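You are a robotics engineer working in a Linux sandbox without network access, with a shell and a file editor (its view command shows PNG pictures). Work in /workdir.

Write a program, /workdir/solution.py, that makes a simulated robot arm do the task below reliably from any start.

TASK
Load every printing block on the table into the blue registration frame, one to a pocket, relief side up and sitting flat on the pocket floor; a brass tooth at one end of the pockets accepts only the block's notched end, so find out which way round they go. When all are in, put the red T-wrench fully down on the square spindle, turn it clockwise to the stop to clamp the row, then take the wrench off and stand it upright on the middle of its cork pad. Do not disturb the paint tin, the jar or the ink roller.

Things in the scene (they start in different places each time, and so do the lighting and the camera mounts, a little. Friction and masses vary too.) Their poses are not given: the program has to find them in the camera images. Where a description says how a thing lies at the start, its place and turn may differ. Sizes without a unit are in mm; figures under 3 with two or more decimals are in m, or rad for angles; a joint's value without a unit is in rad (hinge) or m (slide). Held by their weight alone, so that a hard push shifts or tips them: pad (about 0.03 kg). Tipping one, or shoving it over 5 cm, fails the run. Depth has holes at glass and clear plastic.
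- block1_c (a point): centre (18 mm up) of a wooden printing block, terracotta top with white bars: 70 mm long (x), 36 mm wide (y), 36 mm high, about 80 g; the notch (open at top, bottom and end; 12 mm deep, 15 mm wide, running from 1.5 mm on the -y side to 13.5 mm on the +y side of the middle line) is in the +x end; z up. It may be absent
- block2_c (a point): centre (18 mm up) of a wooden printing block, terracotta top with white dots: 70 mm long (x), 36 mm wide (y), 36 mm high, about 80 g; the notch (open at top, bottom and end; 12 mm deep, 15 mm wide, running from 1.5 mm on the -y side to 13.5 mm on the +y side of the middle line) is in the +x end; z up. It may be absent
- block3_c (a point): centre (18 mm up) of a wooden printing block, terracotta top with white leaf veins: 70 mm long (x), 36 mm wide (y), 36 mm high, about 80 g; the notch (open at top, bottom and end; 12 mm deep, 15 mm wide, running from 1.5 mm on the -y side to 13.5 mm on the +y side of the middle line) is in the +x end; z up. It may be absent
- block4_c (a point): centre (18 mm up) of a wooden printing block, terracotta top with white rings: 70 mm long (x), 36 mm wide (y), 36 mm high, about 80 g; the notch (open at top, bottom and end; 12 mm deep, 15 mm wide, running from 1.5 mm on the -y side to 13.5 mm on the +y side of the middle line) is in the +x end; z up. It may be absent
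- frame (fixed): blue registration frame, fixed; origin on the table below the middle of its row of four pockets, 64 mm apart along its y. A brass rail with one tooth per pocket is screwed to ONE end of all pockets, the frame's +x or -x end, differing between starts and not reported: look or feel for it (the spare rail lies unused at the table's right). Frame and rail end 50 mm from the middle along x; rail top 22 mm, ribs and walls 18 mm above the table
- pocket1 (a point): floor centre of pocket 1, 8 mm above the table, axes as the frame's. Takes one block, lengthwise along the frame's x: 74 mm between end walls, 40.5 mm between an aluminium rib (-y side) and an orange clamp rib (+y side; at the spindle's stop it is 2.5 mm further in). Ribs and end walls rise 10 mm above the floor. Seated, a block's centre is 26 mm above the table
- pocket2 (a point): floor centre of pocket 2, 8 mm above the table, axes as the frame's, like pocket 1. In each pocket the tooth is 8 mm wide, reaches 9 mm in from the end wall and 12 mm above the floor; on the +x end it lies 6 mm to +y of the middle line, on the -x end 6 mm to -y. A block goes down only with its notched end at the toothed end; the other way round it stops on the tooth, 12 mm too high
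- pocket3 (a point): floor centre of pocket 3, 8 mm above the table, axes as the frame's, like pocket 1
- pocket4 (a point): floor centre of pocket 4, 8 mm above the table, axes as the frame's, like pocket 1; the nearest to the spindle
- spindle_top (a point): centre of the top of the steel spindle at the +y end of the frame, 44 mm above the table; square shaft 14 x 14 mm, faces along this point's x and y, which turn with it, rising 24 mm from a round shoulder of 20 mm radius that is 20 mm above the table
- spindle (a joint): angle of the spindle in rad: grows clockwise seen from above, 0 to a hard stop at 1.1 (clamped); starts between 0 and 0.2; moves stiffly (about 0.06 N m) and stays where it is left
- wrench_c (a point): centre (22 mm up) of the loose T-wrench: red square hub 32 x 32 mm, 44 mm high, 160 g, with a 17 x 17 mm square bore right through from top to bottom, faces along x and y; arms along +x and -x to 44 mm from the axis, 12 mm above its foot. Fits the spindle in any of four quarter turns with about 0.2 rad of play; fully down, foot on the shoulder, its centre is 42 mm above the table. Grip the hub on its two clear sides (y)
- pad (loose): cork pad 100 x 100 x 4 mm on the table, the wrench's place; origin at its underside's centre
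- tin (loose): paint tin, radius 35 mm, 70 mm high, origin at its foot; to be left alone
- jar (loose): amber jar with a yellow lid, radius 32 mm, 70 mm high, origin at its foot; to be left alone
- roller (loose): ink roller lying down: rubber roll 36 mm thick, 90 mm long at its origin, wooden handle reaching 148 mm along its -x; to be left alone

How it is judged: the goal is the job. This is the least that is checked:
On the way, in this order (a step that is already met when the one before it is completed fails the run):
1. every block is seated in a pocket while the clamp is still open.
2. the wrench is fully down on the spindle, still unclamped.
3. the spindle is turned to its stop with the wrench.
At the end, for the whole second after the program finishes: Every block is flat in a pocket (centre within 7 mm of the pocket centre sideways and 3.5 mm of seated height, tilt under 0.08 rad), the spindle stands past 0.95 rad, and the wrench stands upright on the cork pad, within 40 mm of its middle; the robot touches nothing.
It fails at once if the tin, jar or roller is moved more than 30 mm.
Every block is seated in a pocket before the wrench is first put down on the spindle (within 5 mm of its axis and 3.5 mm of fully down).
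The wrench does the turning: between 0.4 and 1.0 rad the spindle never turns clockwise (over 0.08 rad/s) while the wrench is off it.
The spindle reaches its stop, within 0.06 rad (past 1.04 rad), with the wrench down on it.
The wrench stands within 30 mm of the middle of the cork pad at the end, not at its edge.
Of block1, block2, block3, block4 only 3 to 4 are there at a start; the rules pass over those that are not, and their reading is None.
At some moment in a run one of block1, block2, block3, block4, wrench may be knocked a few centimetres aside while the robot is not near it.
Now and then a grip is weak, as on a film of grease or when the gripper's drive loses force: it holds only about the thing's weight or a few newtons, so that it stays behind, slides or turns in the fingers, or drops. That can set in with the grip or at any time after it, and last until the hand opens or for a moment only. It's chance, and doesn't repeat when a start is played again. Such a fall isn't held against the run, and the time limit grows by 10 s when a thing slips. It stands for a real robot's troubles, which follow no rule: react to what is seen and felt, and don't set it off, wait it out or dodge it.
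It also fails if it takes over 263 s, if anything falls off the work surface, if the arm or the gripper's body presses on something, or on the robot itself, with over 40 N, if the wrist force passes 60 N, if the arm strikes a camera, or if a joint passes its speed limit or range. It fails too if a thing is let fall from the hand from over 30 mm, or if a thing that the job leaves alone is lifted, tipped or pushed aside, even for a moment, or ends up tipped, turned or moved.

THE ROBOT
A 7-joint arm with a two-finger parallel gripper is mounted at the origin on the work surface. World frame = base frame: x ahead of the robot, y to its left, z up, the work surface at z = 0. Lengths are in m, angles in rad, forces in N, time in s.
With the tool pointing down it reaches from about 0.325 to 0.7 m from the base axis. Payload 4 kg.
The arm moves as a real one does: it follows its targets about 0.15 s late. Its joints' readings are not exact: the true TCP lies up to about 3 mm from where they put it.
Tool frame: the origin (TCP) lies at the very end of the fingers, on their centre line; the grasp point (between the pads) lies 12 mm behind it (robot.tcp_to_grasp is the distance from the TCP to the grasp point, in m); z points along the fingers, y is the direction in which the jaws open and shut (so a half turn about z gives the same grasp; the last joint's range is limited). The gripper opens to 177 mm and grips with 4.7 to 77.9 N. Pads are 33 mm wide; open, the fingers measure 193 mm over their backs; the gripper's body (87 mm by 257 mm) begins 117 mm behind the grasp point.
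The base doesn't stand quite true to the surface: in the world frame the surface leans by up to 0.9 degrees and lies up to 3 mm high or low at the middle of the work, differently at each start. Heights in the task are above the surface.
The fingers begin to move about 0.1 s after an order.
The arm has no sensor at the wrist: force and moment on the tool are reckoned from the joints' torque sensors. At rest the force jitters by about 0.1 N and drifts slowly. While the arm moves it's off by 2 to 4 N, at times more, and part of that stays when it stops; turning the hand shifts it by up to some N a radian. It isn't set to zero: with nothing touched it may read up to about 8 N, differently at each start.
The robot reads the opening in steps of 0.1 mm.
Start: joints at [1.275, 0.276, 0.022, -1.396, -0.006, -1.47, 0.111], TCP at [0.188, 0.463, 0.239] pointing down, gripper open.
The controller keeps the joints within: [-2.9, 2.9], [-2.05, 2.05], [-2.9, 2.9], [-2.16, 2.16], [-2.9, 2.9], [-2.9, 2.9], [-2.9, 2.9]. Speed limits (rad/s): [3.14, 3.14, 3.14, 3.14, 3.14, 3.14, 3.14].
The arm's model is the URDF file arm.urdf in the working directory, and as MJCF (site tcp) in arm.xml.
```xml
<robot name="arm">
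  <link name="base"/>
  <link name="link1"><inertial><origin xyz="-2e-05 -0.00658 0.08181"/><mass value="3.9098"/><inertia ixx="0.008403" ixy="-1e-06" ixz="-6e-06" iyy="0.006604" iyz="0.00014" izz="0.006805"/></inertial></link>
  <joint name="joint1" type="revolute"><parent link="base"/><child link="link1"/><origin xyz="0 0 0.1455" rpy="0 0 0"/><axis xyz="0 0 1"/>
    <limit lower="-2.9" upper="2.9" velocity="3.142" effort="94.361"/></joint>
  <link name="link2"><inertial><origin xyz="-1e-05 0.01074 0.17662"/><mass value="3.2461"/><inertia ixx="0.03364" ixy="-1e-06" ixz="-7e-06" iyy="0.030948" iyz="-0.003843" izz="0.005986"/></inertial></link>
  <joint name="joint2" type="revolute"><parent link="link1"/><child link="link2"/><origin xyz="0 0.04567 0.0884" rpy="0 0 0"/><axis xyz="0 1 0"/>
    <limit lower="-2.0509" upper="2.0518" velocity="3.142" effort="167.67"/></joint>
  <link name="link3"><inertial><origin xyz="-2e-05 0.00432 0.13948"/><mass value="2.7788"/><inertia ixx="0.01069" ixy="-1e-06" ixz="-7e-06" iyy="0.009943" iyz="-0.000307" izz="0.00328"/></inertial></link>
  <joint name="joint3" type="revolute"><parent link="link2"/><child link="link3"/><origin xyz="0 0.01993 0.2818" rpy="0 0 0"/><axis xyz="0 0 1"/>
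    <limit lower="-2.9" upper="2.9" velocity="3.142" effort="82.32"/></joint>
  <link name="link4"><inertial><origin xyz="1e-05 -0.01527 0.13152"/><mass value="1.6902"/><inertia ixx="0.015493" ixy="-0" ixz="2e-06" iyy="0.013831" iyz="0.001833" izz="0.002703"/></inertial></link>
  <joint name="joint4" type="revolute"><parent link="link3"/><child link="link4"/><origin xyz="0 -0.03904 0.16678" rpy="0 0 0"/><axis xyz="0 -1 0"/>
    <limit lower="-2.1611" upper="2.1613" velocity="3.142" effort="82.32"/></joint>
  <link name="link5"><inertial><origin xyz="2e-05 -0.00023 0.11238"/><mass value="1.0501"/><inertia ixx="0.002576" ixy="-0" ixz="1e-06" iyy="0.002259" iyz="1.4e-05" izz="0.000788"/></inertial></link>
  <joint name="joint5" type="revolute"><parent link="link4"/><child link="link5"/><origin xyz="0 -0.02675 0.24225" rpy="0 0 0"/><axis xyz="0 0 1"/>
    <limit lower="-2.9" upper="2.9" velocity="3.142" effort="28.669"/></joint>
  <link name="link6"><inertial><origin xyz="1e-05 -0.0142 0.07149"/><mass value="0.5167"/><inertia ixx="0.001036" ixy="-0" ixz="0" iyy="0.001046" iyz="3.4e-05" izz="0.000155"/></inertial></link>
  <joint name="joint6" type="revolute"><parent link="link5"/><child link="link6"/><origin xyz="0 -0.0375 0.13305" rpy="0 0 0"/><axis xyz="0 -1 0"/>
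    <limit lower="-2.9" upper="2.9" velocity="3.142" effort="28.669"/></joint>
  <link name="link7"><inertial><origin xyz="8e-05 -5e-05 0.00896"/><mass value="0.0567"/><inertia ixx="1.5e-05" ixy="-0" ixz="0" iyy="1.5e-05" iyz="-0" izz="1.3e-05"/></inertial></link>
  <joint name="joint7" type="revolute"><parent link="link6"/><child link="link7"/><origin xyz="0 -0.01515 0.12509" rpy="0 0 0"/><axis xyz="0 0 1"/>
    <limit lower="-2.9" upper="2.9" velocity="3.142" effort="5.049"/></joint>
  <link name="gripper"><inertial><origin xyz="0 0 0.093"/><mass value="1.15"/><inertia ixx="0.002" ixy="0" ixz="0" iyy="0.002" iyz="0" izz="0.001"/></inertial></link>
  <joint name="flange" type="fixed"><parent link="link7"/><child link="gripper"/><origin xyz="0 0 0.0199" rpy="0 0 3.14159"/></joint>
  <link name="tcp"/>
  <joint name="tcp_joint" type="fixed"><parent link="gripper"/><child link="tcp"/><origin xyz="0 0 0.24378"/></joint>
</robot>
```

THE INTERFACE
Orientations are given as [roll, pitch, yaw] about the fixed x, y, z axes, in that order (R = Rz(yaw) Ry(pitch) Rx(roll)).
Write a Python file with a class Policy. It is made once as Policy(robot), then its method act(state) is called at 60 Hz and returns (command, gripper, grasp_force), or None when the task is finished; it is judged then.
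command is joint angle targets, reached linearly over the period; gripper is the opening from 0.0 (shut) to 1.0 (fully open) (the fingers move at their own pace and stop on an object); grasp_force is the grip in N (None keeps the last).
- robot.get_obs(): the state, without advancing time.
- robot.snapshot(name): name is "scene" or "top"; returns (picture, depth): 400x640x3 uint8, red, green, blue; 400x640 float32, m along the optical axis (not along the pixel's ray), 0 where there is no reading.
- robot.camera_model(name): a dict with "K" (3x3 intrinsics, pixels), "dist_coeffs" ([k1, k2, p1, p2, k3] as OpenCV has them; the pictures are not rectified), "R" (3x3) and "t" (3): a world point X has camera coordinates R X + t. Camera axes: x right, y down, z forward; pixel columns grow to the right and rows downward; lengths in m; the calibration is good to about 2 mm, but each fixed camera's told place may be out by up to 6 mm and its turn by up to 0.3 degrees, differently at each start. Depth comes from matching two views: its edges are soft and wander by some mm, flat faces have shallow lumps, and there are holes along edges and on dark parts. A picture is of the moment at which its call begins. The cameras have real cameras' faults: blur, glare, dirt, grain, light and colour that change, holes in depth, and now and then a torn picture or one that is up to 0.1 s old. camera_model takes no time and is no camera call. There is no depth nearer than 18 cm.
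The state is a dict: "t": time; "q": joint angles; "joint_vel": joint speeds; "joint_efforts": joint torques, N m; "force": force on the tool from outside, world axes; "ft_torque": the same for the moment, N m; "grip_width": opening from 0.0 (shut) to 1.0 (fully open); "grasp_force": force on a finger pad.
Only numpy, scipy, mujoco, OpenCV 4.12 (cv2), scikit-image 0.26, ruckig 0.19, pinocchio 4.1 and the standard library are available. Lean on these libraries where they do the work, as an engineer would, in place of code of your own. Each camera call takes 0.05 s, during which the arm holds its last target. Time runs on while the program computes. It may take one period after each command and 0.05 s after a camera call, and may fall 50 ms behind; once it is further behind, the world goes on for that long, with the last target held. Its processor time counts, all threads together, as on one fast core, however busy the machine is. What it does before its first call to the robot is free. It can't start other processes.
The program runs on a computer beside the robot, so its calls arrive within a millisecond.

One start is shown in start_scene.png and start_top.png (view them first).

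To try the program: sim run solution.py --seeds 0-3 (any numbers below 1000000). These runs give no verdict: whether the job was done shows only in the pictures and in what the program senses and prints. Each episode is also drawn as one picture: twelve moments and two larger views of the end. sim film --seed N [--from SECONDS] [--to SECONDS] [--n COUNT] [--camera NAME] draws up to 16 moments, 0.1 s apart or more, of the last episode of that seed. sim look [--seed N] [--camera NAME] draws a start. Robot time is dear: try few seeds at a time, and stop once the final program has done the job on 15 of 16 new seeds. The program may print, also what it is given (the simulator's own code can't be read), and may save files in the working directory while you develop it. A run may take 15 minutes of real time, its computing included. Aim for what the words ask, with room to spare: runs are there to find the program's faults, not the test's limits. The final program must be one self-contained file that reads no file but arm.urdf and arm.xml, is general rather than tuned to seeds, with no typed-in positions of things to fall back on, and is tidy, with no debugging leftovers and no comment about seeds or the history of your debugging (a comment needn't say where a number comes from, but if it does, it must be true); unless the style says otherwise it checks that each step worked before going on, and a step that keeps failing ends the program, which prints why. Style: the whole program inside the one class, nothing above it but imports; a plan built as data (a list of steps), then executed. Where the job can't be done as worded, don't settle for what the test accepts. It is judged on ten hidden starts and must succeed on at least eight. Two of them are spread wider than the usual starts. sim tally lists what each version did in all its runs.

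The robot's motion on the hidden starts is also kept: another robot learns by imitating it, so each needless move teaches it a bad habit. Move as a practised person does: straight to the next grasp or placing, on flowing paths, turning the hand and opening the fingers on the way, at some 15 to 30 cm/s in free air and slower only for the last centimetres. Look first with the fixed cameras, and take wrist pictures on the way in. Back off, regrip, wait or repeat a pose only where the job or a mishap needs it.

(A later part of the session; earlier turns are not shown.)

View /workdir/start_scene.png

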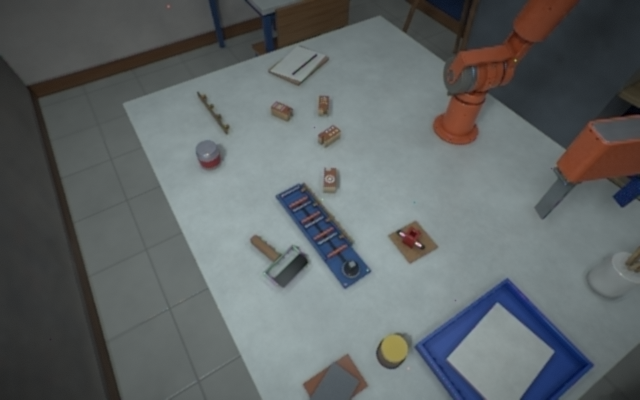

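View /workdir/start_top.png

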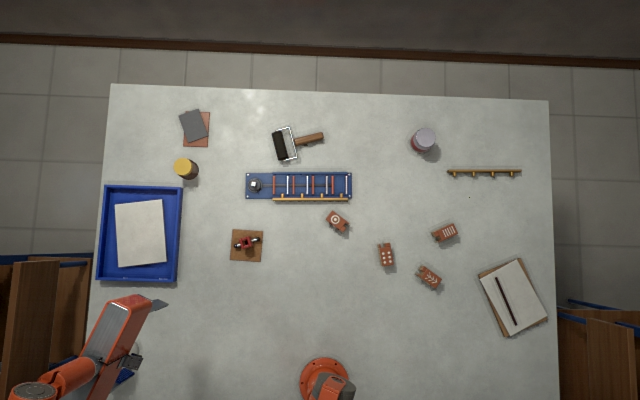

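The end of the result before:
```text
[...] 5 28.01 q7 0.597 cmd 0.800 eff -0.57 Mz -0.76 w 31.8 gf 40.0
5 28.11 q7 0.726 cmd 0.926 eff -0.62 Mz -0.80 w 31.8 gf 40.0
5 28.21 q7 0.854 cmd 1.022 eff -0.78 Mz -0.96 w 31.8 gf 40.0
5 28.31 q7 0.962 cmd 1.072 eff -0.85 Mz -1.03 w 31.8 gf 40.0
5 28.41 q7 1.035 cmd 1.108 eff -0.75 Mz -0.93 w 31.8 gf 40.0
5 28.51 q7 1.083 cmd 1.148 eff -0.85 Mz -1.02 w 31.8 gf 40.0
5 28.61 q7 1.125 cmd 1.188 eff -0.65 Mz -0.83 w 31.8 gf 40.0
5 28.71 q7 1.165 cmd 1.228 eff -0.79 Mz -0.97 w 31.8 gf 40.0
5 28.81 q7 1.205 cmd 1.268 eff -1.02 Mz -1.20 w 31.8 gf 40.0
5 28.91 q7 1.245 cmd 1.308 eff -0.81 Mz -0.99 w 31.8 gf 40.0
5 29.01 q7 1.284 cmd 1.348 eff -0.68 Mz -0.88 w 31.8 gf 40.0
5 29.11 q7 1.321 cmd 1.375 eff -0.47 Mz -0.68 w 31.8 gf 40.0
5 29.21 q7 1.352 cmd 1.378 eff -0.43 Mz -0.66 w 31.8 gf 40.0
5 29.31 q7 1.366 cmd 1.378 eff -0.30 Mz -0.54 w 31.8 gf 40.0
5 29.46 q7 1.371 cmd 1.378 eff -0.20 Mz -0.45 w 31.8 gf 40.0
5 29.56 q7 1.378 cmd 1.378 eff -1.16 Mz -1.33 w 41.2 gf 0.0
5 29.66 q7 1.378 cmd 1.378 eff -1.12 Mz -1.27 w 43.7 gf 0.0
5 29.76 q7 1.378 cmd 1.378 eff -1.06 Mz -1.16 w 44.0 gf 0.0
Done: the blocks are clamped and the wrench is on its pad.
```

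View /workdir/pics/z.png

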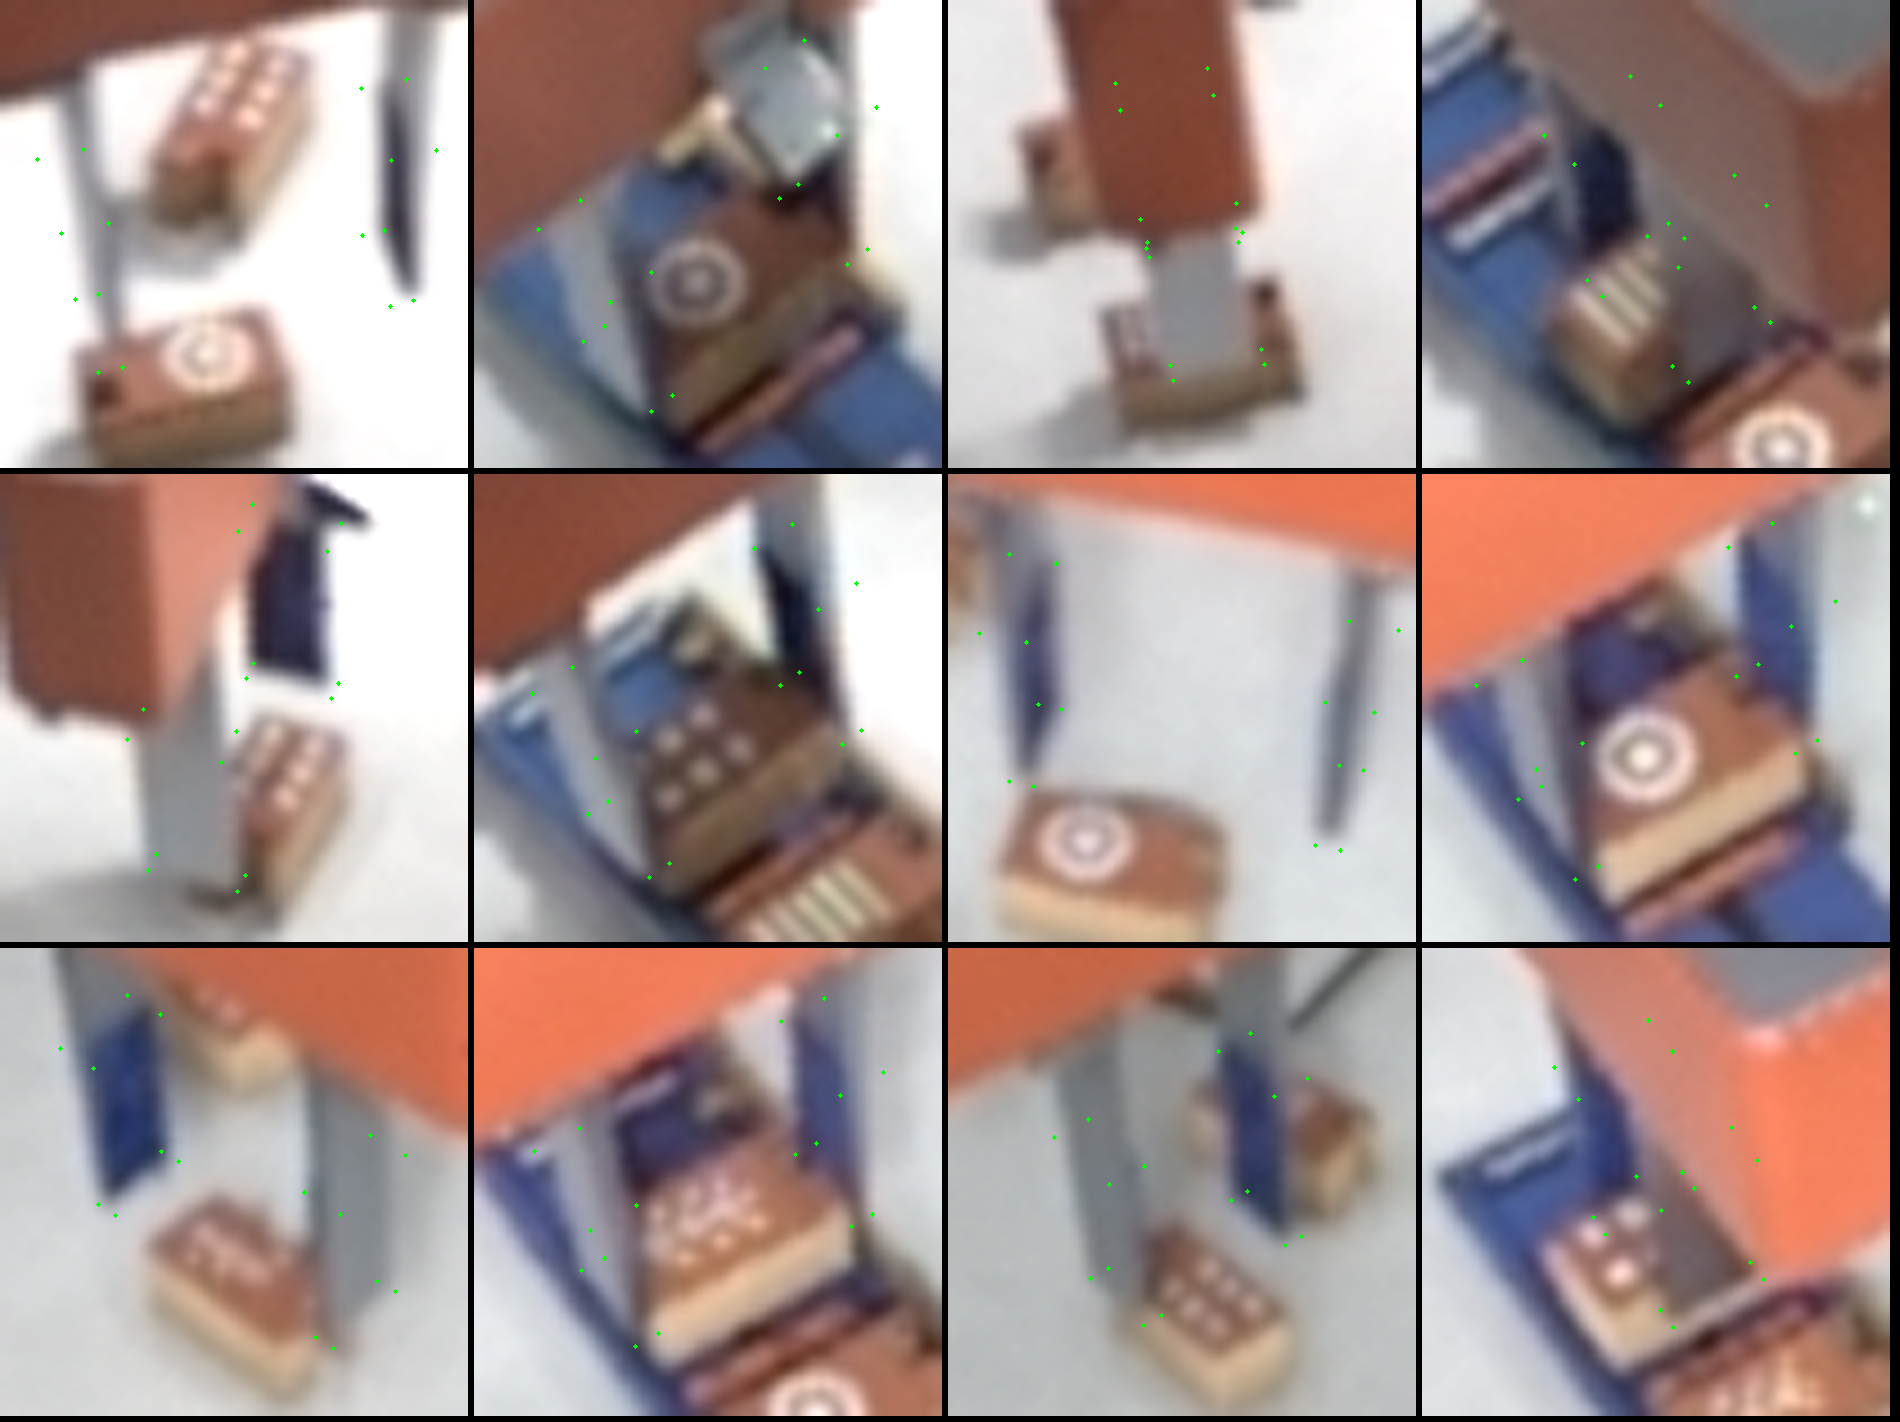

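```bash
cd /workdir/dev; cp ../solution.py v2.py; cat > t10.py <<'E'
from rp import *
C=[]
class Q(Policy):
    def sight_held(s,v):
        p,R,_=s.hand(v.q);C.append(Record(P=s,v=v,p=p,R=R,foot=p+R@s.in_hand(),w=s.width(),g=s.held,kind=s.held.thing.kind,t=s.state['t'],seed=seed));return super().sight_held(v)
for seed,T in((3,35),(4,58.5),(5,27)):replay(seed,Q,T)
def fing(P,w,t0,t1,h0,h1,z0):
    o=lambda s,t,h:P.rectangle(-h,h,*sorted((s*500*w,s*(500*w+t))))
    return P.shape(*(P.prism(f'f{s}',o(s,t0,h0),z0,70,0,o(s,t1,h1)) for s in(-1,1)))
G=[]
for c in C:
    P=c.P;sc=lambda x,y,*g:[(P.shapes[c.kind],c.R@P.turn(c.g.twist),c.foot+(x,y,0)),(fing(P,c.w,*g),c.R,c.p+(x,y,0))]
    x,m=P.match(c.v,sc,[0,0,4,10,15.5,15.5,0],[.001,.001,1,1,1,1,1],10,c.g.backdrop,c.p[2]+.085);x[:2]*=1e3;G.append(x)
    y,m2=P.match(c.v,lambda x,y:sc(x,y,4.5,10.5,15.5,15.5,0),[0,0],[.001,.001],8,c.g.backdrop,c.p[2]+.085)
    print(c.seed,round(c.t),c.kind,round(c.g.end_yaw,1),x,round(m,2),y*1e3,round(m2,2))
print(np.median(G,0))
E
OMP_NUM_THREADS=1 python3 t10.py
```

```text
43.6 s, seat_block: the block does not go down
3 7 block 1.6 [ 0.49  2.32  8.12  9.68 15.01 13.88  9.59] 0.06 [0.76 2.13] 0.06
3 12 block 1.6 [ 1.19 -0.3   7.02 12.41 14.29  7.46  0.14] 0.04 [ 1.44 -0.25] 0.05
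3 19 block 0.0 [ 0.73  1.3   8.84 13.56 19.19 13.9   7.31] 0.03 [0.85 1.12] 0.03
3 26 block 0.0 [ 1.78  1.96  5.11 10.73 15.96 12.82  1.64] 0.03 [1.51 1.94] 0.03
3 32 wrench 1.4 [ 0.21 -1.39  5.57  8.59 14.83 16.9  -2.95] 0.03 [ 0.28 -1.16] 0.03
4 8 block -1.5 [ 7.12  3.85  4.31  7.69 19.85 18.97  6.93] 0.14 [5.82 3.58] 0.16
4 14 block 0.1 [ 2.53  1.79  6.17 25.39 19.87 14.49  3.1 ] 0.06 [2.9  1.92] 0.07
4 21 block 1.7 [ 6.43  6.99  5.76 10.7  20.66  9.88 10.44] 0.09 [5.75 6.55] 0.11
4 28 block -1.5 [ 3.13  4.03  7.99  8.83 14.97 11.65  2.1 ] 0.16 [3.43 4.35] 0.16
4 53 block 0.1 [ 2.29 -0.5   3.97 12.85 16.67 16.2  -2.69] 0.16 [ 2.99 -0.43] 0.16
4 58 wrench 0.0 [-0.62  2.56  5.51 14.71 18.26 16.42 -8.38] 0.01 [1.49 2.99] 0.01
5 7 block 0.2 [-2.16 -0.75  8.62  7.91 17.92 15.02 13.68] 0.1 [-3.11 -1.12] 0.12
5 13 block 0.2 [ 1.33  0.54  8.44 12.67 19.09 13.5   9.75] 0.03 [0.25 0.46] 0.04
5 19 block -1.4 [-0.36  2.53  8.51  6.74 14.44 15.48 12.3 ] 0.05 [-0.24  2.51] 0.05
5 26 wrench 0.0 [ 0.73 -2.96 12.64  5.87 12.38 14.03  7.74] 0.1 [-0.43 -1.49] 0.12
[ 1.19  1.79  7.02 10.7  16.67 14.03  6.93]
```

```bash
cd /workdir/dev; cat > t11.py <<'E'
from rp import *
for i,a,b in((3,31.7,33.2),(4,57.6,59.1),(5,25.0,26.6)):
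    L=Rp(i).d['log'];t=np.array([l[0]['t'] for l in L[:-1]]);qc=np.array([l[1][0] for l in L[:-1]])
    for l in [l for l in L if a<l[0]['t']<b][::5]:
        s=l[0];c=np.array([np.interp(s['t']-.155,t,k) for k in qc.T]);x=fk(s['q'])[0];print(i,'%.2f z %.1f'%(s['t'],x[2]*1e3),(x-fk(c)[0])*1e3,(s['q']-c)*1e3,round(s['force'][2],1))
E
python3 t11.py
```

```text
3 31.71 z 84.8 [-2.9   3.97  0.61] [ 7.81 -1.98  0.67 -1.84 -1.63 -2.54 -0.64] -0.8
3 31.79 z 85.1 [-2.61  3.89  0.58] [ 7.32 -3.1   0.68 -4.01 -1.65  0.05  3.19] -1.4
3 31.88 z 85.1 [-1.62  2.47  0.4 ] [ 5.13 -4.56  0.45 -7.43 -2.18  4.87  7.93] -1.7
3 31.96 z 84.2 [-1.95  2.8  -0.3 ] [  5.6   -5.15   0.57 -10.5   -2.25   7.58   9.44] -2.2
3 32.04 z 81.3 [-1.97  2.47 -0.41] [  5.13  -5.47   0.63 -11.46  -2.42   8.21   9.16] -0.2
3 32.12 z 77.2 [-2.6   1.87  0.31] [ 4.03 -4.61  0.67 -7.75 -1.56  2.04  5.85] -0.5
3 32.21 z 74.4 [-2.68  1.33  0.81] [ 2.76 -2.96  0.75 -3.12 -0.71 -3.45  1.55] -1.1
3 32.29 z 73.5 [-1.64  1.2   0.53] [ 2.   -1.7   0.7  -1.54 -0.39 -2.34 -0.16] -1.3
3 32.48 z 73.3 [-0.57  0.9   0.26] [ 0.95 -0.72  0.75 -0.48 -0.21 -0.71 -0.53] -0.9
3 32.56 z 73.1 [-0.43  0.69  0.13] [ 0.66 -0.46  0.66 -0.38 -0.18 -0.49 -0.48] -1.1
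3 32.64 z 72.8 [-0.1  0.6 -0.1] [ 0.34 -0.1   0.7  -0.31 -0.11  0.35 -0.4 ] -0.8
3 32.73 z 71.9 [0.7  0.71 0.37] [ 0.12  0.07  0.73  1.28 -0.14  0.52 -0.3 ] 0.1
3 32.81 z 70.5 [1.94 1.05 1.46] [ 0.05 -0.08  0.72  3.92 -0.12  0.46 -0.3 ] 1.1
3 32.89 z 67.8 [1.84 0.98 1.23] [ 0.01 -0.02  0.71  3.4  -0.12  0.83 -0.28] 0.0
3 32.98 z 64.8 [1.13 0.72 0.72] [-0.03  0.1   0.7   2.26 -0.15  0.36 -0.25] 2.0
3 33.06 z 64.3 [1.   0.72 2.74] [ 0.76 -1.8   0.02  4.1  -0.38 -3.08 -0.3 ] 12.8
3 33.14 z 64.3 [0.99 0.72 5.17] [ 1.32 -3.6  -0.64  7.33 -0.34 -7.97 -0.22] 12.9
4 57.61 z 84.4 [-1.3   0.77  0.46] [ 1.19 -1.68 -0.18 -1.51  1.6  -1.   -0.45] -2.5
4 57.69 z 84.4 [-1.74  1.14  0.66] [ 1.73 -3.01 -0.16 -3.33  1.86 -0.11  2.03] -1.4
4 57.77 z 84.2 [-0.83  0.03  0.56] [-0.49 -4.63 -0.33 -6.59  2.22  4.74  2.61] -1.8
4 57.86 z 83.5 [-1.2  -0.81  0.06] [-0.93 -5.5  -0.36 -9.79  1.18  6.66  2.17] -1.4
4 57.94 z 80.9 [-1.23 -1.03 -0.24] [ -1.26  -5.83  -0.41 -11.31   1.28   8.15   1.18] -0.8
4 58.02 z 76.8 [-1.85 -1.3   0.33] [-1.49 -4.9  -0.35 -8.06  1.39  2.77  0.75] -1.5
4 58.11 z 73.3 [-2.08 -1.26  0.85] [-1.4  -3.04 -0.28 -3.19  1.43 -3.06 -1.2 ] -0.7
4 58.19 z 72.2 [-1.22 -0.76  0.67] [-1.12 -1.77 -0.25 -1.31  1.42 -2.43 -1.88] -1.0
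4 58.27 z 71.9 [-0.59 -0.66  0.44] [-1.07 -1.11 -0.25 -0.77  1.1  -1.21 -1.92] -1.1
4 58.46 z 71.7 [-0.02 -0.81  0.14] [-1.19 -0.25 -0.3  -0.07  0.56 -0.46 -1.89] -1.2
4 58.54 z 71.7 [ 0.39 -0.72  0.15] [-1.07 -0.17 -0.27  0.07  0.19  0.46 -1.38] -1.1
4 58.62 z 71.3 [ 1.55 -0.14  0.78] [-0.76  0.13 -0.29  2.39  0.22  0.93 -0.96] -1.2
4 58.71 z 69.7 [2.15 0.18 1.56] [-0.52 -0.16 -0.27  4.    0.08  0.47 -0.68] -0.1
4 58.79 z 66.7 [1.41 0.11 1.01] [-0.26  0.08 -0.3   2.91  0.1   0.02 -0.43] 1.0
4 58.88 z 63.8 [0.89 0.06 0.6 ] [-0.1   0.14 -0.31  1.88  0.11  0.01 -0.33] 0.8
4 58.96 z 63.4 [0.86 0.12 2.69] [ 0.6  -1.78 -0.34  3.92 -0.93 -3.6  -0.19] 13.0
4 59.04 z 63.3 [0.87 0.17 5.14] [ 1.41 -3.5  -0.39  7.33 -2.16 -8.77 -0.19] 13.1
5 25.01 z 87.6 [-0.91  2.16  1.11] [ 3.91 -2.11  0.4  -0.65 -0.95 -0.09 -4.26] -0.6
5 25.09 z 87.3 [-1.08  2.42  1.06] [ 4.47 -2.58  0.39 -1.69 -1.11  0.64 -4.93] -3.5
5 25.18 z 87.0 [-0.83  1.71  1.04] [ 3.31 -3.66  0.38 -3.74 -1.22  2.6  -1.16] -2.4
5 25.26 z 86.3 [-0.82  0.53  0.55] [ 1.83 -4.18  0.24 -6.12 -1.41  4.39  0.73] -1.5
5 25.34 z 83.8 [-0.87  0.56  0.19] [ 2.02 -4.36  0.24 -7.54 -1.66  5.93  1.02] -1.6
5 25.43 z 79.7 [-2.02 -0.34  0.63] [ 1.24 -4.02  0.3  -5.67 -1.61  0.17  0.73] -0.6
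5 25.51 z 76.6 [-1.06 -0.45  1.7 ] [ 0.5  -2.91  0.39 -0.67 -1.65 -3.48 -1.49] -0.6
5 25.59 z 75.3 [0.17 0.02 1.67] [ 0.59 -1.84  0.32  1.15 -1.69 -2.   -2.37] -0.2
5 25.68 z 74.8 [0.07 1.2  1.12] [ 1.98 -1.04  0.42  1.14 -1.22 -1.03 -2.4 ] -0.1
5 25.86 z 74.3 [-0.03  1.88  0.63] [ 2.33 -0.37  0.39  1.15  0.03 -0.39 -2.02] -0.4
5 25.94 z 74.1 [0.04 1.7  0.48] [ 1.97 -0.18  0.44  1.1   0.08 -0.2  -1.5 ] -0.4
5 26.02 z 73.5 [0.8  1.41 0.3 ] [ 1.21  0.15  0.35  1.18  0.13  1.5  -1.07] -1.0
5 26.11 z 71.5 [0.74 1.14 0.52] [ 0.77 -0.03  0.38  1.48  0.21  0.71 -0.67] -0.8
5 26.19 z 68.7 [0.43 0.69 0.26] [ 0.33  0.13  0.36  1.06  0.18  0.23 -0.57] 0.6
5 26.27 z 66.2 [0.29 0.48 0.2 ] [ 0.06  0.04  0.41  0.73  0.16  0.11 -0.4 ] -1.4
5 26.36 z 63.5 [0.14 0.36 0.04] [-0.    0.12  0.39  0.43  0.15  0.08 -0.34] -0.2
5 26.44 z 60.9 [ 0.07  0.29 -0.03] [-0.08  0.13  0.43  0.26  0.11  0.06 -0.2 ] -0.7
5 26.52 z 58.4 [ 0.02  0.27 -0.05] [-0.07  0.11  0.43  0.16  0.1   0.05 -0.13] 0.1
```

```bash
cd /workdir; cat > dev/ed.py <<'E'
import re
P='/workdir/solution.py'
class S:
    s=open(P).read()
def rep(a,b):
    assert S.s.count(a)>=1,a
    S.s=S.s.replace(a,b)
def fn(name,new):
    m=re.search(r'(    @staticmethod\n)?    def %s\(.*?(?=\n    (def |@|# ---)|\Z)'%name,S.s,re.S);assert m,name
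    S.s=S.s[:m.start()]+(new.strip('\n')+'\n'+S.s[m.end():] if new else S.s[m.end()+1:])
def save(): open(P,'w').write(S.s)
E
cd dev; python3 - <<'E'
from ed import *
fn('sight_held','')
fn('doubt','')
rep('outline(s, 8), 0, 70, 0, outline(s, 15)','outline(s, 6), 0, 70, 0, outline(s, 11)')
rep('''    SIZE = {"block": (0.070, 0.036, 0.036), "wrench": (0.032, 0.032, 0.044)}
    GRIP_HEIGHT = {"block": 0.018, "wrench": 0.018}
    TRIES = 4
''','''    TRIES = 4

    # A fallen thing has rolled over about its x axis, so that its top faces +y.
    SIZE = {"block": (0.070, 0.036, 0.036), "fallen block": (0.070, 0.036, 0.036),
            "wrench": (0.032, 0.032, 0.044), "fallen wrench": (0.032, 0.044, 0.032)}
    # Where the fingertips go (y, z), and the hand's possible quarter turns against the thing.
    GRIPS = {"block": (0, 0.018, (0, 1, 2, 3)), "fallen block": (0, 0.018, (1, 3)),
             "wrench": (0, 0.016, (0, 2)), "fallen wrench": (0.016, 0.008, (1, 3))}
''')
rep('''LEAN, SCALE, SCENE = np.s_[:7], np.s_[7:10], np.s_[10:13], 13, np.s_[14:17]''','''LEAN, SCALE = np.s_[:7], np.s_[7:10], np.s_[10:13], 13''')
rep("0.006, 0.004, 0.004, 0.002] + [0.0025] * 3 + [0.004] + [0.0007] * 3","0.015, 0.004, 0.004, 0.002] + [0.0025] * 3 + [0.004]")
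rep('''        self.shapes = {"block": self.block_shape(), "wrench": self.wrench_shape(), "lid": self.lid_shape(),
''','''        self.shapes = {"block": self.block_shape(), "wrench": self.wrench_shape(), "lid": self.lid_shape(),
                       "fallen block": self.shape(self.box("wood", -35, 35, -18, 18, 0, 36)),
                       "fallen wrench": self.shape(self.box("hub", -16, 16, -22, 22, 0, 32), *self.arms(-10, 16)),
''')
fn('wrench_shape','''
    def wrench_shape(self):
        return self.shape(self.box("hub", -16, 16, -16, 16, 0, 44), *self.arms(0, 12),
                          self.box("bore", -8.5, 8.5, -8.5, 8.5, 44, 44, 1))

    def arms(self, y, z):
        return [part for s in (-1, 1) for part in (self.box("arm", 16 * s, 32 * s, y - 4.5, y + 4.5, z - 3, z + 3),
                                                   self.disc("knob", 37.5 * s, y, 6.5, z - 2, z + 2, 0))]
''')
rep("deque(maxlen=30)","deque(maxlen=90)")
rep("self.things, self.held, self.clamped = [], None, False","self.things, self.held, self.clamped, self.hand_seen = [], None, False, False")
rep('''        self.place_base()
        self.sight_hand(above)
''','''        self.place_base()
''')
fn('plan','''
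    def plan(self):
        """The steps that remain, as (step, arguments...)."""
        if any(self.is_askew(thing) for thing in self.things):
            return [(self.straighten,), (self.take_stock,)]
        blocks = [thing for thing in self.things if thing is not self.wrench]
        free = [k for k in range(len(self.POCKET_Y)) if all(block.pocket != k for block in blocks)]
        steps = []
        for pocket in reversed(free[:sum(block.pocket is None for block in blocks)]):
            steps += [(self.pick_block,), (self.seat_block, pocket)]
        steps += [(self.pick_wrench,)]
        if not self.clamped:
            steps += [(self.mount_wrench,), (self.turn_spindle,)]
        return steps + [(self.park_wrench,)]
''')
fn('pick_block','''
    def pick_block(self):
        loose = [thing for thing in self.things if thing.kind == "block" and thing.pocket is None]
        view = yield from self.pick(self.best_grasp(loose, self.frame, [self.pocket_pose(0)[3]]))
        self.check_row(view, whole=False)
''')
fn('seat_block','''
    def seat_block(self, pocket):
        yield from self.insert(self.pocket_pose(pocket), self.RIB_TOP - self.FLOOR, 0.003)
        self.held.thing.pocket = pocket
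        yield from self.release()
''')
fn('pick_wrench','''
    def pick_wrench(self):
        if self.clamped or self.on_spindle(self.wrench.pose):
            sweep = 0 if self.clamped else -self.turn_left(self.wrench.pose[3])
            yield from self.pick(self.best_grasp([self.wrench], self.wrench.pose, [self.wrench.pose[3]], sweep))
        else:
            yaws = self.spindle[3] + np.arange(4) * np.pi / 2
            view = yield from self.pick(self.best_grasp([self.wrench], self.spindle, yaws, -self.turn_left(yaws[0])))
            self.check_row(view, whole=True)
''')
fn('mount_wrench','''
    def mount_wrench(self):
        """Puts the wrench on the spindle; if it stops short of the shoulder, lets it settle and looks again."""
        if self.on_spindle(self.wrench.pose):
            return
        fully_down = yield from self.insert(self.spindle, self.SPINDLE_TOP - self.SHOULDER, 0.0016)
        if fully_down is None:
            raise self.Mishap("the wrench slides in the fingers")
        self.wrench.pose = self.held_pose()
        if not fully_down:
            self.wrench.lost = True
            raise self.Mishap("the wrench stopped short of the shoulder")
''')
fn('turn_spindle','''
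    def turn_spindle(self):
        """Turns clockwise into the springy stop, then eases back. The torque must rise and fall with that."""
        free = max(self.turn_left(self.goal[3]), 0)
        stop, readings = self.goal[3] - free, []

        def feel():
            readings.append((stop - self.goal[3] - self.wrap(self.hand_pose()[3] - self.goal[3]), self.load(1)[5]))
            if self.width() > self.held.width + 0.003:
                self.wrench.lost = True
                raise self.Mishap("the wrench turns in the fingers")

        self.move(yaw=0.06 - free, spin=1.3)
        yield from self.finish(-0.2, feel)
        self.move(yaw=-0.19, spin=0.45)
        yield from self.finish(0.25, feel)
        turning, readings = np.array(readings), []
        self.move(yaw=0.36)
        yield from self.finish(0, feel)
        pressed = turning[-6:, 1].mean()
        before, after = (part[np.argsort(np.abs(part[:, 0] + 0.02))[:5], 1].mean() for part in (turning, np.array(readings)))
        if turning[-1, 0] < 0.03 or 2 * pressed - before - after < 0.6:
            self.wrench.lost = True
            raise self.Mishap("the spindle's stop was not felt where it should be")
        self.clamped = True

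    def turn_left(self, yaw):
        """How far a wrench at this yaw has to turn clockwise to the stop: the spindle's travel plus the play."""
        return (yaw - self.frame[3] + 1.1 + 0.28 + 0.1) % (np.pi / 2) - 0.1
''')
rep("turn_left","turn_to_go")
fn('park_wrench','''
    def park_wrench(self):
        yield from self.set_down(self.offset(self.pad, z=self.PAD_TOP), self.goal[3])
        yield from self.release()
        self.move(z=0.08)
        yield from self.finish(self.LAG)
        if not self.still_there(self.wrench):
            self.wrench.lost = True
            raise self.Mishap("the wrench does not stand where it was put")

    def straighten(self):
        """Moves a thing that lies askew to a clear place and, if it has fallen over, rolls it upright there."""
        thing = next(thing for thing in self.things if self.is_askew(thing))
        spot = self.free_spot(thing)
        fallen = thing.kind.startswith("fallen")
        yaws = self.neutral_yaw(spot) + np.array([0, np.pi]) if fallen else [thing.pose[3]]
        grasp = self.best_grasp([thing], spot, yaws)
        yield from self.pick(grasp)
        yield from self.set_down(spot, grasp.end_yaw)
        yield from self.release()
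        thing.lost = True
        if not fallen:
            return
        _, length, thickness = self.SIZE[thing.kind]
        along, lean = 0.008 * (thing is self.wrench), -np.sin(grasp.twist) * np.pi / 4
        grip = self.offset(thing.pose * (1, 1, 0, 1, 0), y=along, z=thickness / 2)
        self.move(*(grip - self.goal)[:3])
        self.move(pitch=lean, spin=1.0, delay=0.15)
        yield from self.finish(self.LAG)
        yield from self.close_on(thing, grasp.width)
        self.move(z=0.025)
        self.move(pitch=-2 * lean, spin=1.0, delay=0.2)
        yield from self.finish(self.LAG)
        yield from self.touch_down(length / 2 + along + 0.002)
        self.opening = grasp.width + 0.016
        yield from self.finish(0.3)
        self.move(z=0.07)
        self.move(pitch=lean, spin=1.0, delay=0.3)
        yield from self.finish()
''')
rep('''            if np.linalg.norm(self.held_pose()[:3] - self.held.thing.pose[:3]) < 0.006:
                yield from self.release()
            else:
                yield from self.set_down(self.free_spot(self.held.thing))
''','''            thing = self.held.thing
            if np.linalg.norm(self.held_pose()[:3] - thing.pose[:3]) > 0.006:
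                spot = self.offset(self.pad, z=self.PAD_TOP) if thing.kind == "wrench" else self.free_spot(thing)
                yield from self.set_down(spot, self.goal[3])
            yield from self.release()
            thing.lost = True
''')
rep("    def take_stock(self):","    def take_stock(self):")
fn('pick','''
    def pick(self, grasp):
        """Goes to a thing, making sure on the way in that it is still there, and grips it. Returns a top view."""
        thing, top = grasp.thing, grasp.thing.pose[2] + self.SIZE[grasp.thing.kind][2]
        self.travel(self.offset(grasp.pose, z=0 if self.hand_seen else 0.04))
        yield from self.finish(until=lambda: self.hand_pose()[2] > self.SPINDLE_TOP + 0.004, halting=False)
        self.opening = grasp.width + 2 * grasp.gap
        yield from self.finish(until=lambda: np.linalg.norm(self.target()[:2] - self.goal[:2]) < 0.004
                               and self.target()[2] < top + 0.04, halting=False)
        if not self.still_there(thing):
            thing.lost = True
            raise self.Mishap(f"the {thing.kind} has moved")
        if not self.hand_seen:
            yield from self.finish(self.LAG)
            self.sight_hand(self.look(self.top), 0.0012)
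            self.move(z=grasp.pose[2] - self.goal[2])
        if (yield from self.finish(0.1, lambda: self.load()[2] - self.usual_lift() > 12)):
            thing.lost = True
            raise self.Mishap("the fingers met something on the way down")
        yield from self.close_on(thing, grasp.width)
        view = self.look(self.top)
        self.sight_hand(view)
        self.attach(grasp)
        return view

    def close_on(self, thing, width):
        before, self.opening = self.opening, 0.0
        firm = yield from self.finish(1.0, lambda: self.state["grasp_force"] > self.GRIP_FORCE / 2
                                      and self.width() < width + 0.002)
        if not (firm or self.is_askew(thing)) or self.width() < width - 0.004:
            self.opening, thing.lost = before, True
            yield from self.finish(0.3)
            raise self.Mishap(f"no firm grip on the {thing.kind}")
''')
fn('insert','''
    def insert(self, seat, depth, spacing):
        """Lowers the held thing into a seat of this depth; if it lands on the rim, tries the places around.

        Returns whether it touched bottom at the expected height, or None if it went down without a touch.
        """
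        self.travel(self.hand_for(self.offset(seat, z=depth + 0.022)))
        yield from self.finish(-0.15)
        self.move(z=-0.006, speed=0.014)
        yield from self.finish(-0.1)
        self.sight_hand(self.look(self.top), 0.0007)
        places = sorted(((i, j) for j in range(-2, 3) for i in range(-2, 3) if abs(i) + abs(j) < 3), key=np.linalg.norm)
        tried = {}
        while places:
            place = places.pop(0)
            shift = self.hand_for(self.offset(seat, *np.multiply(place, spacing))) - self.goal
            self.move(*shift[:2])
            if tried:
                yield from self.finish()
            touched = yield from self.touch_down(self.goal[2] + shift[2], 0.02 if tried else 0.035)
            height = self.held_pose()[2] - seat[2]
            # A thing that has slid down in the fingers meets rim and bottom early alike.
            if height < 0.6 * depth or height < max(tried.values(), default=0) - 0.75 * depth:
                return self.learn_height(seat[2]) if touched else None
            lowest = min(tried, key=tried.get, default=None)
            if tried and place not in tried and tried[lowest] < height - 0.75 * depth:
                places.insert(0, lowest)
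            tried[place] = height
            self.move(z=0.007)
            yield from self.finish()
        raise self.Mishap(f"the {self.held.thing.kind} does not go down")
''')
fn('touch_down','''
    def touch_down(self, z, speed=0.035):
        """Lowers the hand to a little under z, stops at a touch and eases the pressure. Returns whether it touched."""
        def pressed():
            lifts = np.array(self.loads)[:, 2]
            return self.load()[2] > min(np.median(lifts[-24:-9]) + 7, self.usual_lift() + 12)

        self.move(z=z - 0.005 - self.goal[2], speed=speed)
        touched = yield from self.finish(self.LAG + 0.1, pressed)
        self.goal = self.offset(self.goal, z=self.hand_pose()[2] - self.goal[2])
        yield from self.finish(0.08)
        return touched
''')
fn('set_down','''
    def set_down(self, spot, yaw):
        self.held.end_yaw = np.clip(yaw, self.neutral_yaw(spot) - 2.7, self.neutral_yaw(spot) + 2.7)
        hand = self.hand_for(spot)
        self.travel(self.offset(hand, z=0.014))
        yield from self.finish(-0.15)
        yield from self.touch_down(hand[2])
''')
fn('release','''
    def release(self):
        """Opens the fingers; meanwhile the top camera checks on the hand and on the other things."""
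        thing, closed, rows = self.held.thing, self.width(), self.held_rows()
        thing.pose = self.held_pose()
        thing.left_at = (rows, thing.pose[:3] - rows @ self.errors) if self.held.true else None
        thing.checked = False
        self.opening, self.held = closed + 0.014, None
        yield
        view = self.look(self.top)
        self.sight_hand(view)
        self.track_things(view, thing)
        if not (yield from self.finish(1.0, lambda: self.width() > closed + 0.003)):
            raise self.Mishap("the fingers do not open")
''')
fn('best_grasp','''
    def best_grasp(self, things, destination, end_yaws, sweep=0.0):
        """The nearest grasp with room for the fingers and little turning that gives a thing one of end_yaws.

        At the destination the wrist must be able to turn on by sweep.
        """
        grasps, neutral = [], self.neutral_yaw(destination)
        for thing in things:
            obstacles = self.obstacles(thing)
            along, height, quarters = self.GRIPS[thing.kind]
            for quarter in quarters:
                twist, width = -quarter * np.pi / 2, self.SIZE[thing.kind][1 - quarter % 2]
                pose = self.offset(thing.pose, y=along, z=height, yaw=-twist)
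                wrist = self.wrap(pose[3] - self.neutral_yaw(pose))
                pose[3] = self.neutral_yaw(pose) + wrist
                x, y, _ = np.abs((obstacles[obstacles[:, 2] > pose[2] - 0.003] - pose[:3]) @ self.turn(pose[3])).T
                room = np.min(y[(x < 0.024) & (y > 0.01)], initial=1) - width / 2 - 0.011
                for end in self.wrap(np.subtract(end_yaws, twist + neutral)):
                    if max(abs(wrist), abs(end) + 0.2, abs(end + sweep) + 0.2) < 2.8:
                        cost = (abs(pose[3] - self.goal[3]) + abs(neutral + end - pose[3]) + quarter % 2
                                + 600 * max(0.02 - room, 0) + 20 * np.linalg.norm(pose[:2] - self.goal[:2]))
                        grasps.append(Record(thing=thing, pose=pose, width=width, gap=np.clip(room / 2, 0.004, 0.011),
                                             twist=twist, end_yaw=neutral + end, cost=cost, true=False))
        if not grasps:
            raise self.Mishap("there is no grasp within the wrist's range")
        return min(grasps, key=lambda grasp: grasp.cost)
''')
fn('free_spot','''
    def free_spot(self, thing):
        """The nearest clear place to put a thing down, well away from anything tall."""
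        spots = np.array([(r * np.cos(a), r * np.sin(a)) for r in np.arange(0.42, 0.56, 0.02) for a in np.arange(-1, 1, 0.05)])
        obstacles = self.obstacles(thing)
        cost = np.linalg.norm(spots - thing.pose[:2], axis=1)
        for points, room in ((obstacles, 0.09), (obstacles[obstacles[:, 2] > 0.055], 0.3), (self.pad[None], 0.14)):
            cost += 10 * np.maximum(room - cKDTree(points[:, :2]).query(spots)[0], 0)
        return np.r_[spots[cost.argmin()], 0, 0, 0]

    def is_askew(self, thing):
        """Whether a thing has fallen over, or rests on something that is not its place."""
        settled = thing.pose[2] < self.PAD_TOP + 0.003 or thing.pocket is not None or self.on_spindle(thing.pose)
        return thing.kind.startswith("fallen") or not settled
''')
rep('''        return np.mean(list(self.loads)[-ticks:], 0)
''','''        return np.mean(list(self.loads)[-ticks:], 0)

    def usual_lift(self):
        """The upward force that has been read most of the time lately."""
        return np.median(np.array(self.loads)[:, 2])
''')
rep("true=False","unslipped=False");rep("self.held.true","self.held.unslipped")
fn('learn_height','''
    def learn_height(self, z):
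        """Learns from the held thing touching a support of this height, unless it has shifted in the fingers."""
        surprise = z - self.held_pose()[2:3]
        self.held.unslipped = abs(surprise[0]) < 0.0025 and self.learn(self.held_rows()[2:], surprise, [0.0005])
        return self.held.unslipped
''')
fn('held_rows','''
    def held_rows(self):
        """How the errors shift the held thing's foot."""
        rows = self.hand_rows(self.state["q"], self.in_hand())[:3]
        rows[:, -2:] = self.hand(self.state["q"])[1][:, ::2] * (1, -1)
        return rows
''')
rep('''        self.learn(axes @ self.held_rows(self.state["q"]), axes @ (grasp.thing.pose - self.held_pose())[:3], grasp.thing.noise)''','''        self.learn(axes @ self.held_rows(), axes @ (grasp.thing.pose - self.held_pose())[:3], (0.0005, 0.0003))''')
rep("lost=False, left_at=None, noise=(0.0005, 0.0003))","lost=False, checked=True, left_at=None)")
rep("def sight_hand(self, view):","def sight_hand(self, view, noise=0.0005):")
rep("if np.trace(rows[:2] @ self.covariance @ rows[:2].T) > 0.002 ** 2:","if not self.hand_seen:")
rep("self.learn(rows, shift, (0.0005, 0.0005, 0.004))","self.hand_seen |= self.learn(rows, shift, (noise, noise, 10 * noise))")
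fn('check_row','''
    def check_row(self, view, whole):
        """Checks the blocks newly put into pockets, or the whole row, and learns from where they lie."""
        for block in self.things:
            if block.pocket is None or block.checked and not whole:
                continue
            if self.hidden(view, block) > 0.1 and (block.checked or not whole):
                continue
            pose, misfit = self.measure(view, "block", self.ground(view, block.pose, "block"))
            if misfit > 0.35 or self.pocket_at(pose) != block.pocket or self.relief(view, pose) < 0.04:
                block.lost = True
                raise self.Mishap(f"the block in pocket {block.pocket + 1} is not seen seated")
            if block.left_at:
                rows, base = block.left_at
                self.learn(rows[:2], (pose[:3] - base - rows @ self.errors[:rows.shape[1]])[:2], (0.0005, 0.0005))
            block.pose, block.checked, block.left_at = pose, True, None
''')
fn('find_things','''
    def find_things(self, view, fallen=False):
        """The blocks and the wrench, as far as they are in sight; on request also those that have fallen over."""
        colour, height = self.chart(view, 0.04)
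        warm = self.ramp(cv2.dilate(cv2.blur(colour[..., 1], (3, 3)), np.ones((9, 9))), 0.03, 0.06)
        evidence = self.ramp(height, 0.018, 0.028) * warm * (cv2.dilate(height, np.ones((5, 5))) < 0.1)
        hubs = []
        for _, x, y, _ in self.rectangles(evidence, 0.032, 0.032, 0.4):
            if self.hub_red(view, self.thing("wrench", np.array([x, y, 0, 0, 0])), np.mean) > 0.1:
                hubs += [self.fit_wrench(view, kind, x, y) for kind in ("wrench", "fallen wrench")[:1 + fallen]]
        hubs = sorted((hub for hub in hubs if self.hub_red(view, hub[1]) > 0.1), key=lambda hub: hub[0])
        things = [thing for _, thing in hubs[:1]]
        for _, x, y, yaw in self.rectangles(evidence, 0.07, 0.036, 0.4):
            pose = self.ground(view, np.array([x, y, 0, yaw, 0]), "block")
            if any(np.linalg.norm((t.pose - pose)[:2]) < 0.03 for t in things) or not self.has_block_outline(view, pose):
                continue
            fits = [self.measure(view, "block", self.offset(pose, yaw=turn)) for turn in (0, np.pi)]
            fit, misfit = max(fits, key=lambda fit: self.relief(view, fit[0]) - fit[1])
            if self.relief(view, fit) > 0.06 and misfit < 0.3:
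                things.append(self.thing("block", fit))
            elif fallen and np.all(np.linalg.norm(self.fixtures[self.fixtures[:, 2] > 0.025, :2] - (x, y), axis=1) > 0.015):
                things.append(self.thing("fallen block", self.measure(view, "fallen block", pose)[0]))
        return things

    def fit_wrench(self, view, kind, x, y):
        """The misfit and the wrench that best explains a hub seen near x, y; its arms tell the yaw."""
        pose, yaws = self.ground(view, np.array([x, y, 0, 0, 0]), kind), np.arange(0, 2 * np.pi, 0.1)
        across = np.array([-3, 0, 3]) - 10 * (kind != "wrench")
        arms = [self.sample(view, self.offset(pose, yaw=yaw), np.r_[-40:-24:5, 25:41:5], across, 14)[1] for yaw in yaws]
        pose[3] = yaws[np.clip(arms - pose[2], 0, 0.016).mean(1).argmax()]
        pose, misfit = self.measure(view, kind, pose)
        rim, bore = (self.sample(view, pose, grid, grid, 1000 * self.SIZE[kind][2])[0].mean(0) for grid in ((-12, 12), (-3, 3)))
        return misfit + ((bore[1] < 0.7 * rim[1]) != (kind == "wrench")), self.thing(kind, pose)
''')
fn('hub_red','''
    def hub_red(self, view, wrench, summary=min):
        """How far the sides of the hub's top are red rather than terracotta or cork."""
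        along, top = np.arange(-10, 11, 4), 1000 * self.SIZE[wrench.kind][2]
        sides = [self.sample(view, wrench.pose, *grid, top)[0].mean(0) for s in (-12, 12) for grid in ((along, [s]), ([s], along))]
        return summary([(red - yellow) / (bright + 0.1) for bright, red, yellow in sides])

    def face_up(self, block):
        """Turns a fallen block's pose so that +y is the side on which the scene camera does not see bare wood."""
        view = self.look(self.scene, 2)
        if (view.camera.place - block.pose[:3]) @ self.turn(block.pose[3])[:, 1] < 0:
            block.pose[3] += np.pi
        side = np.mean([self.sample(view, block.pose, np.arange(-24, 25, 4), [18], z)[0].mean(0) for z in (10, 18, 26)], 0)
        top = self.sample(view, block.pose, np.arange(-24, 25, 4), (-8, 0), 36)[0].mean(0)
        if np.arctan2(*side[1:]) < np.arctan2(*top[1:]) + 0.12:
            block.pose[3] += np.pi
''')
rep('''        if abs(x) < 0.05 and -0.14 < y < 0.21:
            supports = np.array([self.FLOOR, self.RIB_TOP if y < 0.15 else self.SHOULDER])''','''        if np.hypot(x, y - self.SPINDLE_Y) < 0.02:
            supports = np.array([self.SHOULDER, self.SPINDLE_TOP])
        elif abs(x) < 0.05 and -0.14 < y < 0.21:
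            supports = np.array([self.FLOOR, self.RIB_TOP])''')
rep('''        return np.r_[pose[:2], support if z - support < 0.008 else z, pose[3:]]''','''        return np.r_[pose[:2], support if z - support < 0.008 else z, pose[3:]]

    def from_chart(self, view, x, y, yaw, kind):
        """The pose of a thing whose top shows at x, y on the chart of things."""
        seen = np.array([x, y, self.CHART_LEVEL])
        pose = self.ground(view, np.r_[seen - (0, 0, self.SIZE[kind][2]), yaw, 0], kind)
        pose[:2] -= self.flatten(view.camera, seen)[:, 2] * (pose[2] + self.SIZE[kind][2] - self.CHART_LEVEL)
        return pose''')
rep('self.ground(view, np.array([x, y, 0, yaw, 0]), "block")','self.from_chart(view, x, y, yaw, "block")')
rep('self.ground(view, np.array([x, y, 0, 0, 0]), kind)','self.from_chart(view, x, y, 0, kind)')
rep("self.chart(view, 0.04)","self.chart(view, self.CHART_LEVEL)")
rep("MAP_SIZE = np.array([0.12, -0.64]), 0.002, (370, 600)","MAP_SIZE, CHART_LEVEL = np.array([0.12, -0.64]), 0.002, (370, 600), 0.04")
rep('''        xs, ys = (np.linspace(-1, 1, 9) * (500 * size - 6) for size in (length - 0.012 * (kind == "block"), width))
        z = np.percentile(self.sample(view, pose, xs, ys, 1000 * tall)[1], 50 if kind == "block" else 75) - tall''','''        xs, ys = (np.linspace(-330, 330, 9) * size for size in (length, width))
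        z = np.percentile(self.sample(view, pose, xs, ys, 1000 * tall)[1], 85 if kind == "wrench" else 50) - tall''')
fn('update_things','''
    def update_things(self, view, fallen=False):
        """Takes the things' poses from a view. Returns whether every thing is accounted for."""
        with suppress(self.Mishap):
            if self.sample(view, self.pad, np.arange(-60, 61, 10), np.arange(-60, 61, 10), 4)[1].max() < 0.1:
                self.pad = self.find_pad(view)
        found = [thing for thing in self.find_things(view, fallen) if self.hidden(view, thing) < 0.1]
        missing = sorted(self.things, key=lambda thing: not thing.lost)
        for reach in (0.01, 0.06, np.inf):
            for thing in list(missing):
                if reach > 0.01 and not thing.lost and self.hidden(view, thing):
                    continue
                near = [(np.linalg.norm((other.pose - thing.pose)[:2]), i) for i, other in enumerate(found)
                        if other.kind.endswith("wrench") == (thing is self.wrench)]
                if near and min(near)[0] < reach:
                    vars(thing).update(vars(found.pop(min(near)[1])))
                    missing = [other for other in missing if other is not thing]
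                    if thing.kind == "fallen block":
                        self.face_up(thing)
        return all(self.hidden(view, thing) and not thing.lost for thing in missing)
''')
rep("self.update_things(self.look(self.top, 2))","self.update_things(self.look(self.top, 2), fallen=True)")
rep("from types","from contextlib import suppress\nfrom types")
rep('''            if misfit < 0.35 and np.linalg.norm((pose - thing.pose) * (1, 1, 0, 0.025, 0)) < 0.008:''','''            if misfit < 0.35 and np.linalg.norm((pose - thing.pose) * (1, 1, 0, 0.02, 0)) < 0.009:''')
rep("if self.hidden(view, thing) > 0.6:","if self.hidden(view, thing) > 0.6 or self.is_askew(thing) or self.on_spindle(thing.pose):")
save()
t=open('trace.py').read()
t=t.replace('''    def touch_down(s,z):
        yield from super().touch_down(z);s.say('touch',s.touched,''','''    def touch_down(s,z,*a):
        r=yield from super().touch_down(z,*a);s.say('touch',r,''').replace("(s.hand_pose()-s.goal)*1e3)\n","(s.hand_pose()-s.goal)*1e3);return r\n").replace(";yield from super().pick(g)",";return (yield from super().pick(g))")
t=t.replace('''def hub_red(s,view,pose):
        r=super().hub_red(view,pose);s.say('  hub',pose,''','''def hub_red(s,view,w,*a):
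        r=super().hub_red(view,w,*a);s.say('  mhub' if a else '  hub',w.kind,w.pose,''').replace("errors[:17]","errors[:14]").replace("LIMIT=60","LIMIT=90")
open('trace.py','w').write(t)
E
OMP_NUM_THREADS=1 python3 t6.py | grep -v match | cut -c1-260
```

```text
0 0.79 0.006 5 [0.51 0.24 0.   1.87 0.  ] [  0.     0.     0.     0.     0.     0.     0.     6.99   1.98   0.   -10.65  -2.57   0.43   0.  ]
m0.28 m0.07 m0.06 m0.08 m0.08 m0.06 m0.06 m0.07 m0.11 m-0.14 m0.05 m-0.31 m-0.34 h0.28 h0.04 r0.25 r0.01 r0.25 r0.01 r0.37 r0.37 r0.25 r0.04 r0.25 r0.34 r0.15 r0.34
1 0.85 0.006 5 [0.3  0.34 0.   5.91 0.  ] [  0.     0.     0.     0.     0.     0.     0.    -3.19   2.75   0.    -3.56 -12.39   1.04   0.  ]
m0.13 m0.05 m0.07 m0.06 m0.14 m0.06 m0.06 m0.04 m-0.36 m-0.42 m0.11 m-0.4 h0.13 h0.12 h0.11 r-0.01 r0.37 r0.37 r0.03 r0.21 r0.21 r0.09 r0.34 r0.34 r0.29 r0.01 r0.29 r0.02 r0.02 r0.02
2 0.7 0.005 4 [0.39 0.28 0.   1.51 0.  ] [  0.     0.     0.     0.     0.     0.     0.     3.45  -4.5    0.   -13.98   4.52   2.38   0.  ]
m0.38 m0.04 m0.04 m0.06 m0.05 m0.05 m0.08 m-0.32 m-0.27 m-0.32 m0.04 h0.35 r0.22 r0.02 r0.22 r0.01 r0.23 r0.23 r0.26 r0.04 r0.26
3 0.94 0.007 5 [0.45 0.32 0.   0.65 0.  ] [ 0.    0.    0.    0.    0.    0.    0.   -0.88 -3.45  0.   -1.91 15.3  -0.48  0.  ]
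m0.07 m0.06 m0.05 m0.06 m0.28 m0.07 m0.06 m-0.23 m0.11 m-0.25 m-0.24 m-0.02 m-0.32 h0.28 h0.05 r0.27 r0.02 r0.27 r0.1 r0.35 r0.35 r0.37 r0.02 r0.37 r0.18 r0.03 r0.18 r0.03 r0.04 r0.04
4 1.07 0.006 5 [0.53 0.26 0.   2.9  0.  ] [  0.     0.     0.     0.     0.     0.     0.     0.54   1.13   0.     1.78 -10.72  -0.97   0.  ]
m0.38 m0.04 m0.07 m0.07 m0.03 m0.01 m0.12 m0.03 m-0.02 m0.17 m0.11 m0.01 m0.11 m-0.41 m-0.42 m-0.42 h0.37 h0.05 h0.14 h0.02 h0.1 r0.02 r0.31 r0.31 r0.28 r0.02 r0.28 r0.31 r0.09 r0.31 r-0.0 r0.35 r0.35 r0.03 r0.01 r0.03
5 0.76 0.005 4 [0.47 0.38 0.   2.7  0.  ] [  0.     0.     0.     0.     0.     0.     0.    -1.91   1.04   0.   -12.27  -1.5   -2.94   0.  ]
m0.14 m0.06 m0.06 m0.05 m0.07 m0.09 m-0.27 m-0.27 h0.15 r0.01 r0.16 r0.16 r0.24 r0.09 r0.24 r0.19 r0.04 r0.19
6 0.91 0.007 5 [0.48 0.33 0.   1.55 0.  ] [ 0.    0.    0.    0.    0.    0.    0.   -2.8  -0.71  0.   -0.44 -9.72 -0.71  0.  ]
m0.05 m0.05 m0.39 m0.06 m0.06 m0.04 m0.03 m0.06 m-0.36 m-0.4 h0.38 r0.03 r0.17 r0.17 r0.03 r0.14 r0.14 r0.21 r0.04 r0.21 r0.26 r0.1 r0.26
7 0.82 0.006 5 [0.44 0.2  0.   5.15 0.  ] [  0.     0.     0.     0.     0.     0.     0.     2.49  -1.89   0.   -12.47   7.22   2.98   0.  ]
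m0.33 m0.07 m0.08 m0.06 m0.06 m0.07 m0.05 m0.07 m-0.38 m-0.35 h0.35 r0.09 r0.3 r0.3 r0.16 r0.03 r0.16 r0.3 r0.0 r0.3 r0.18 r0.03 r0.18
```

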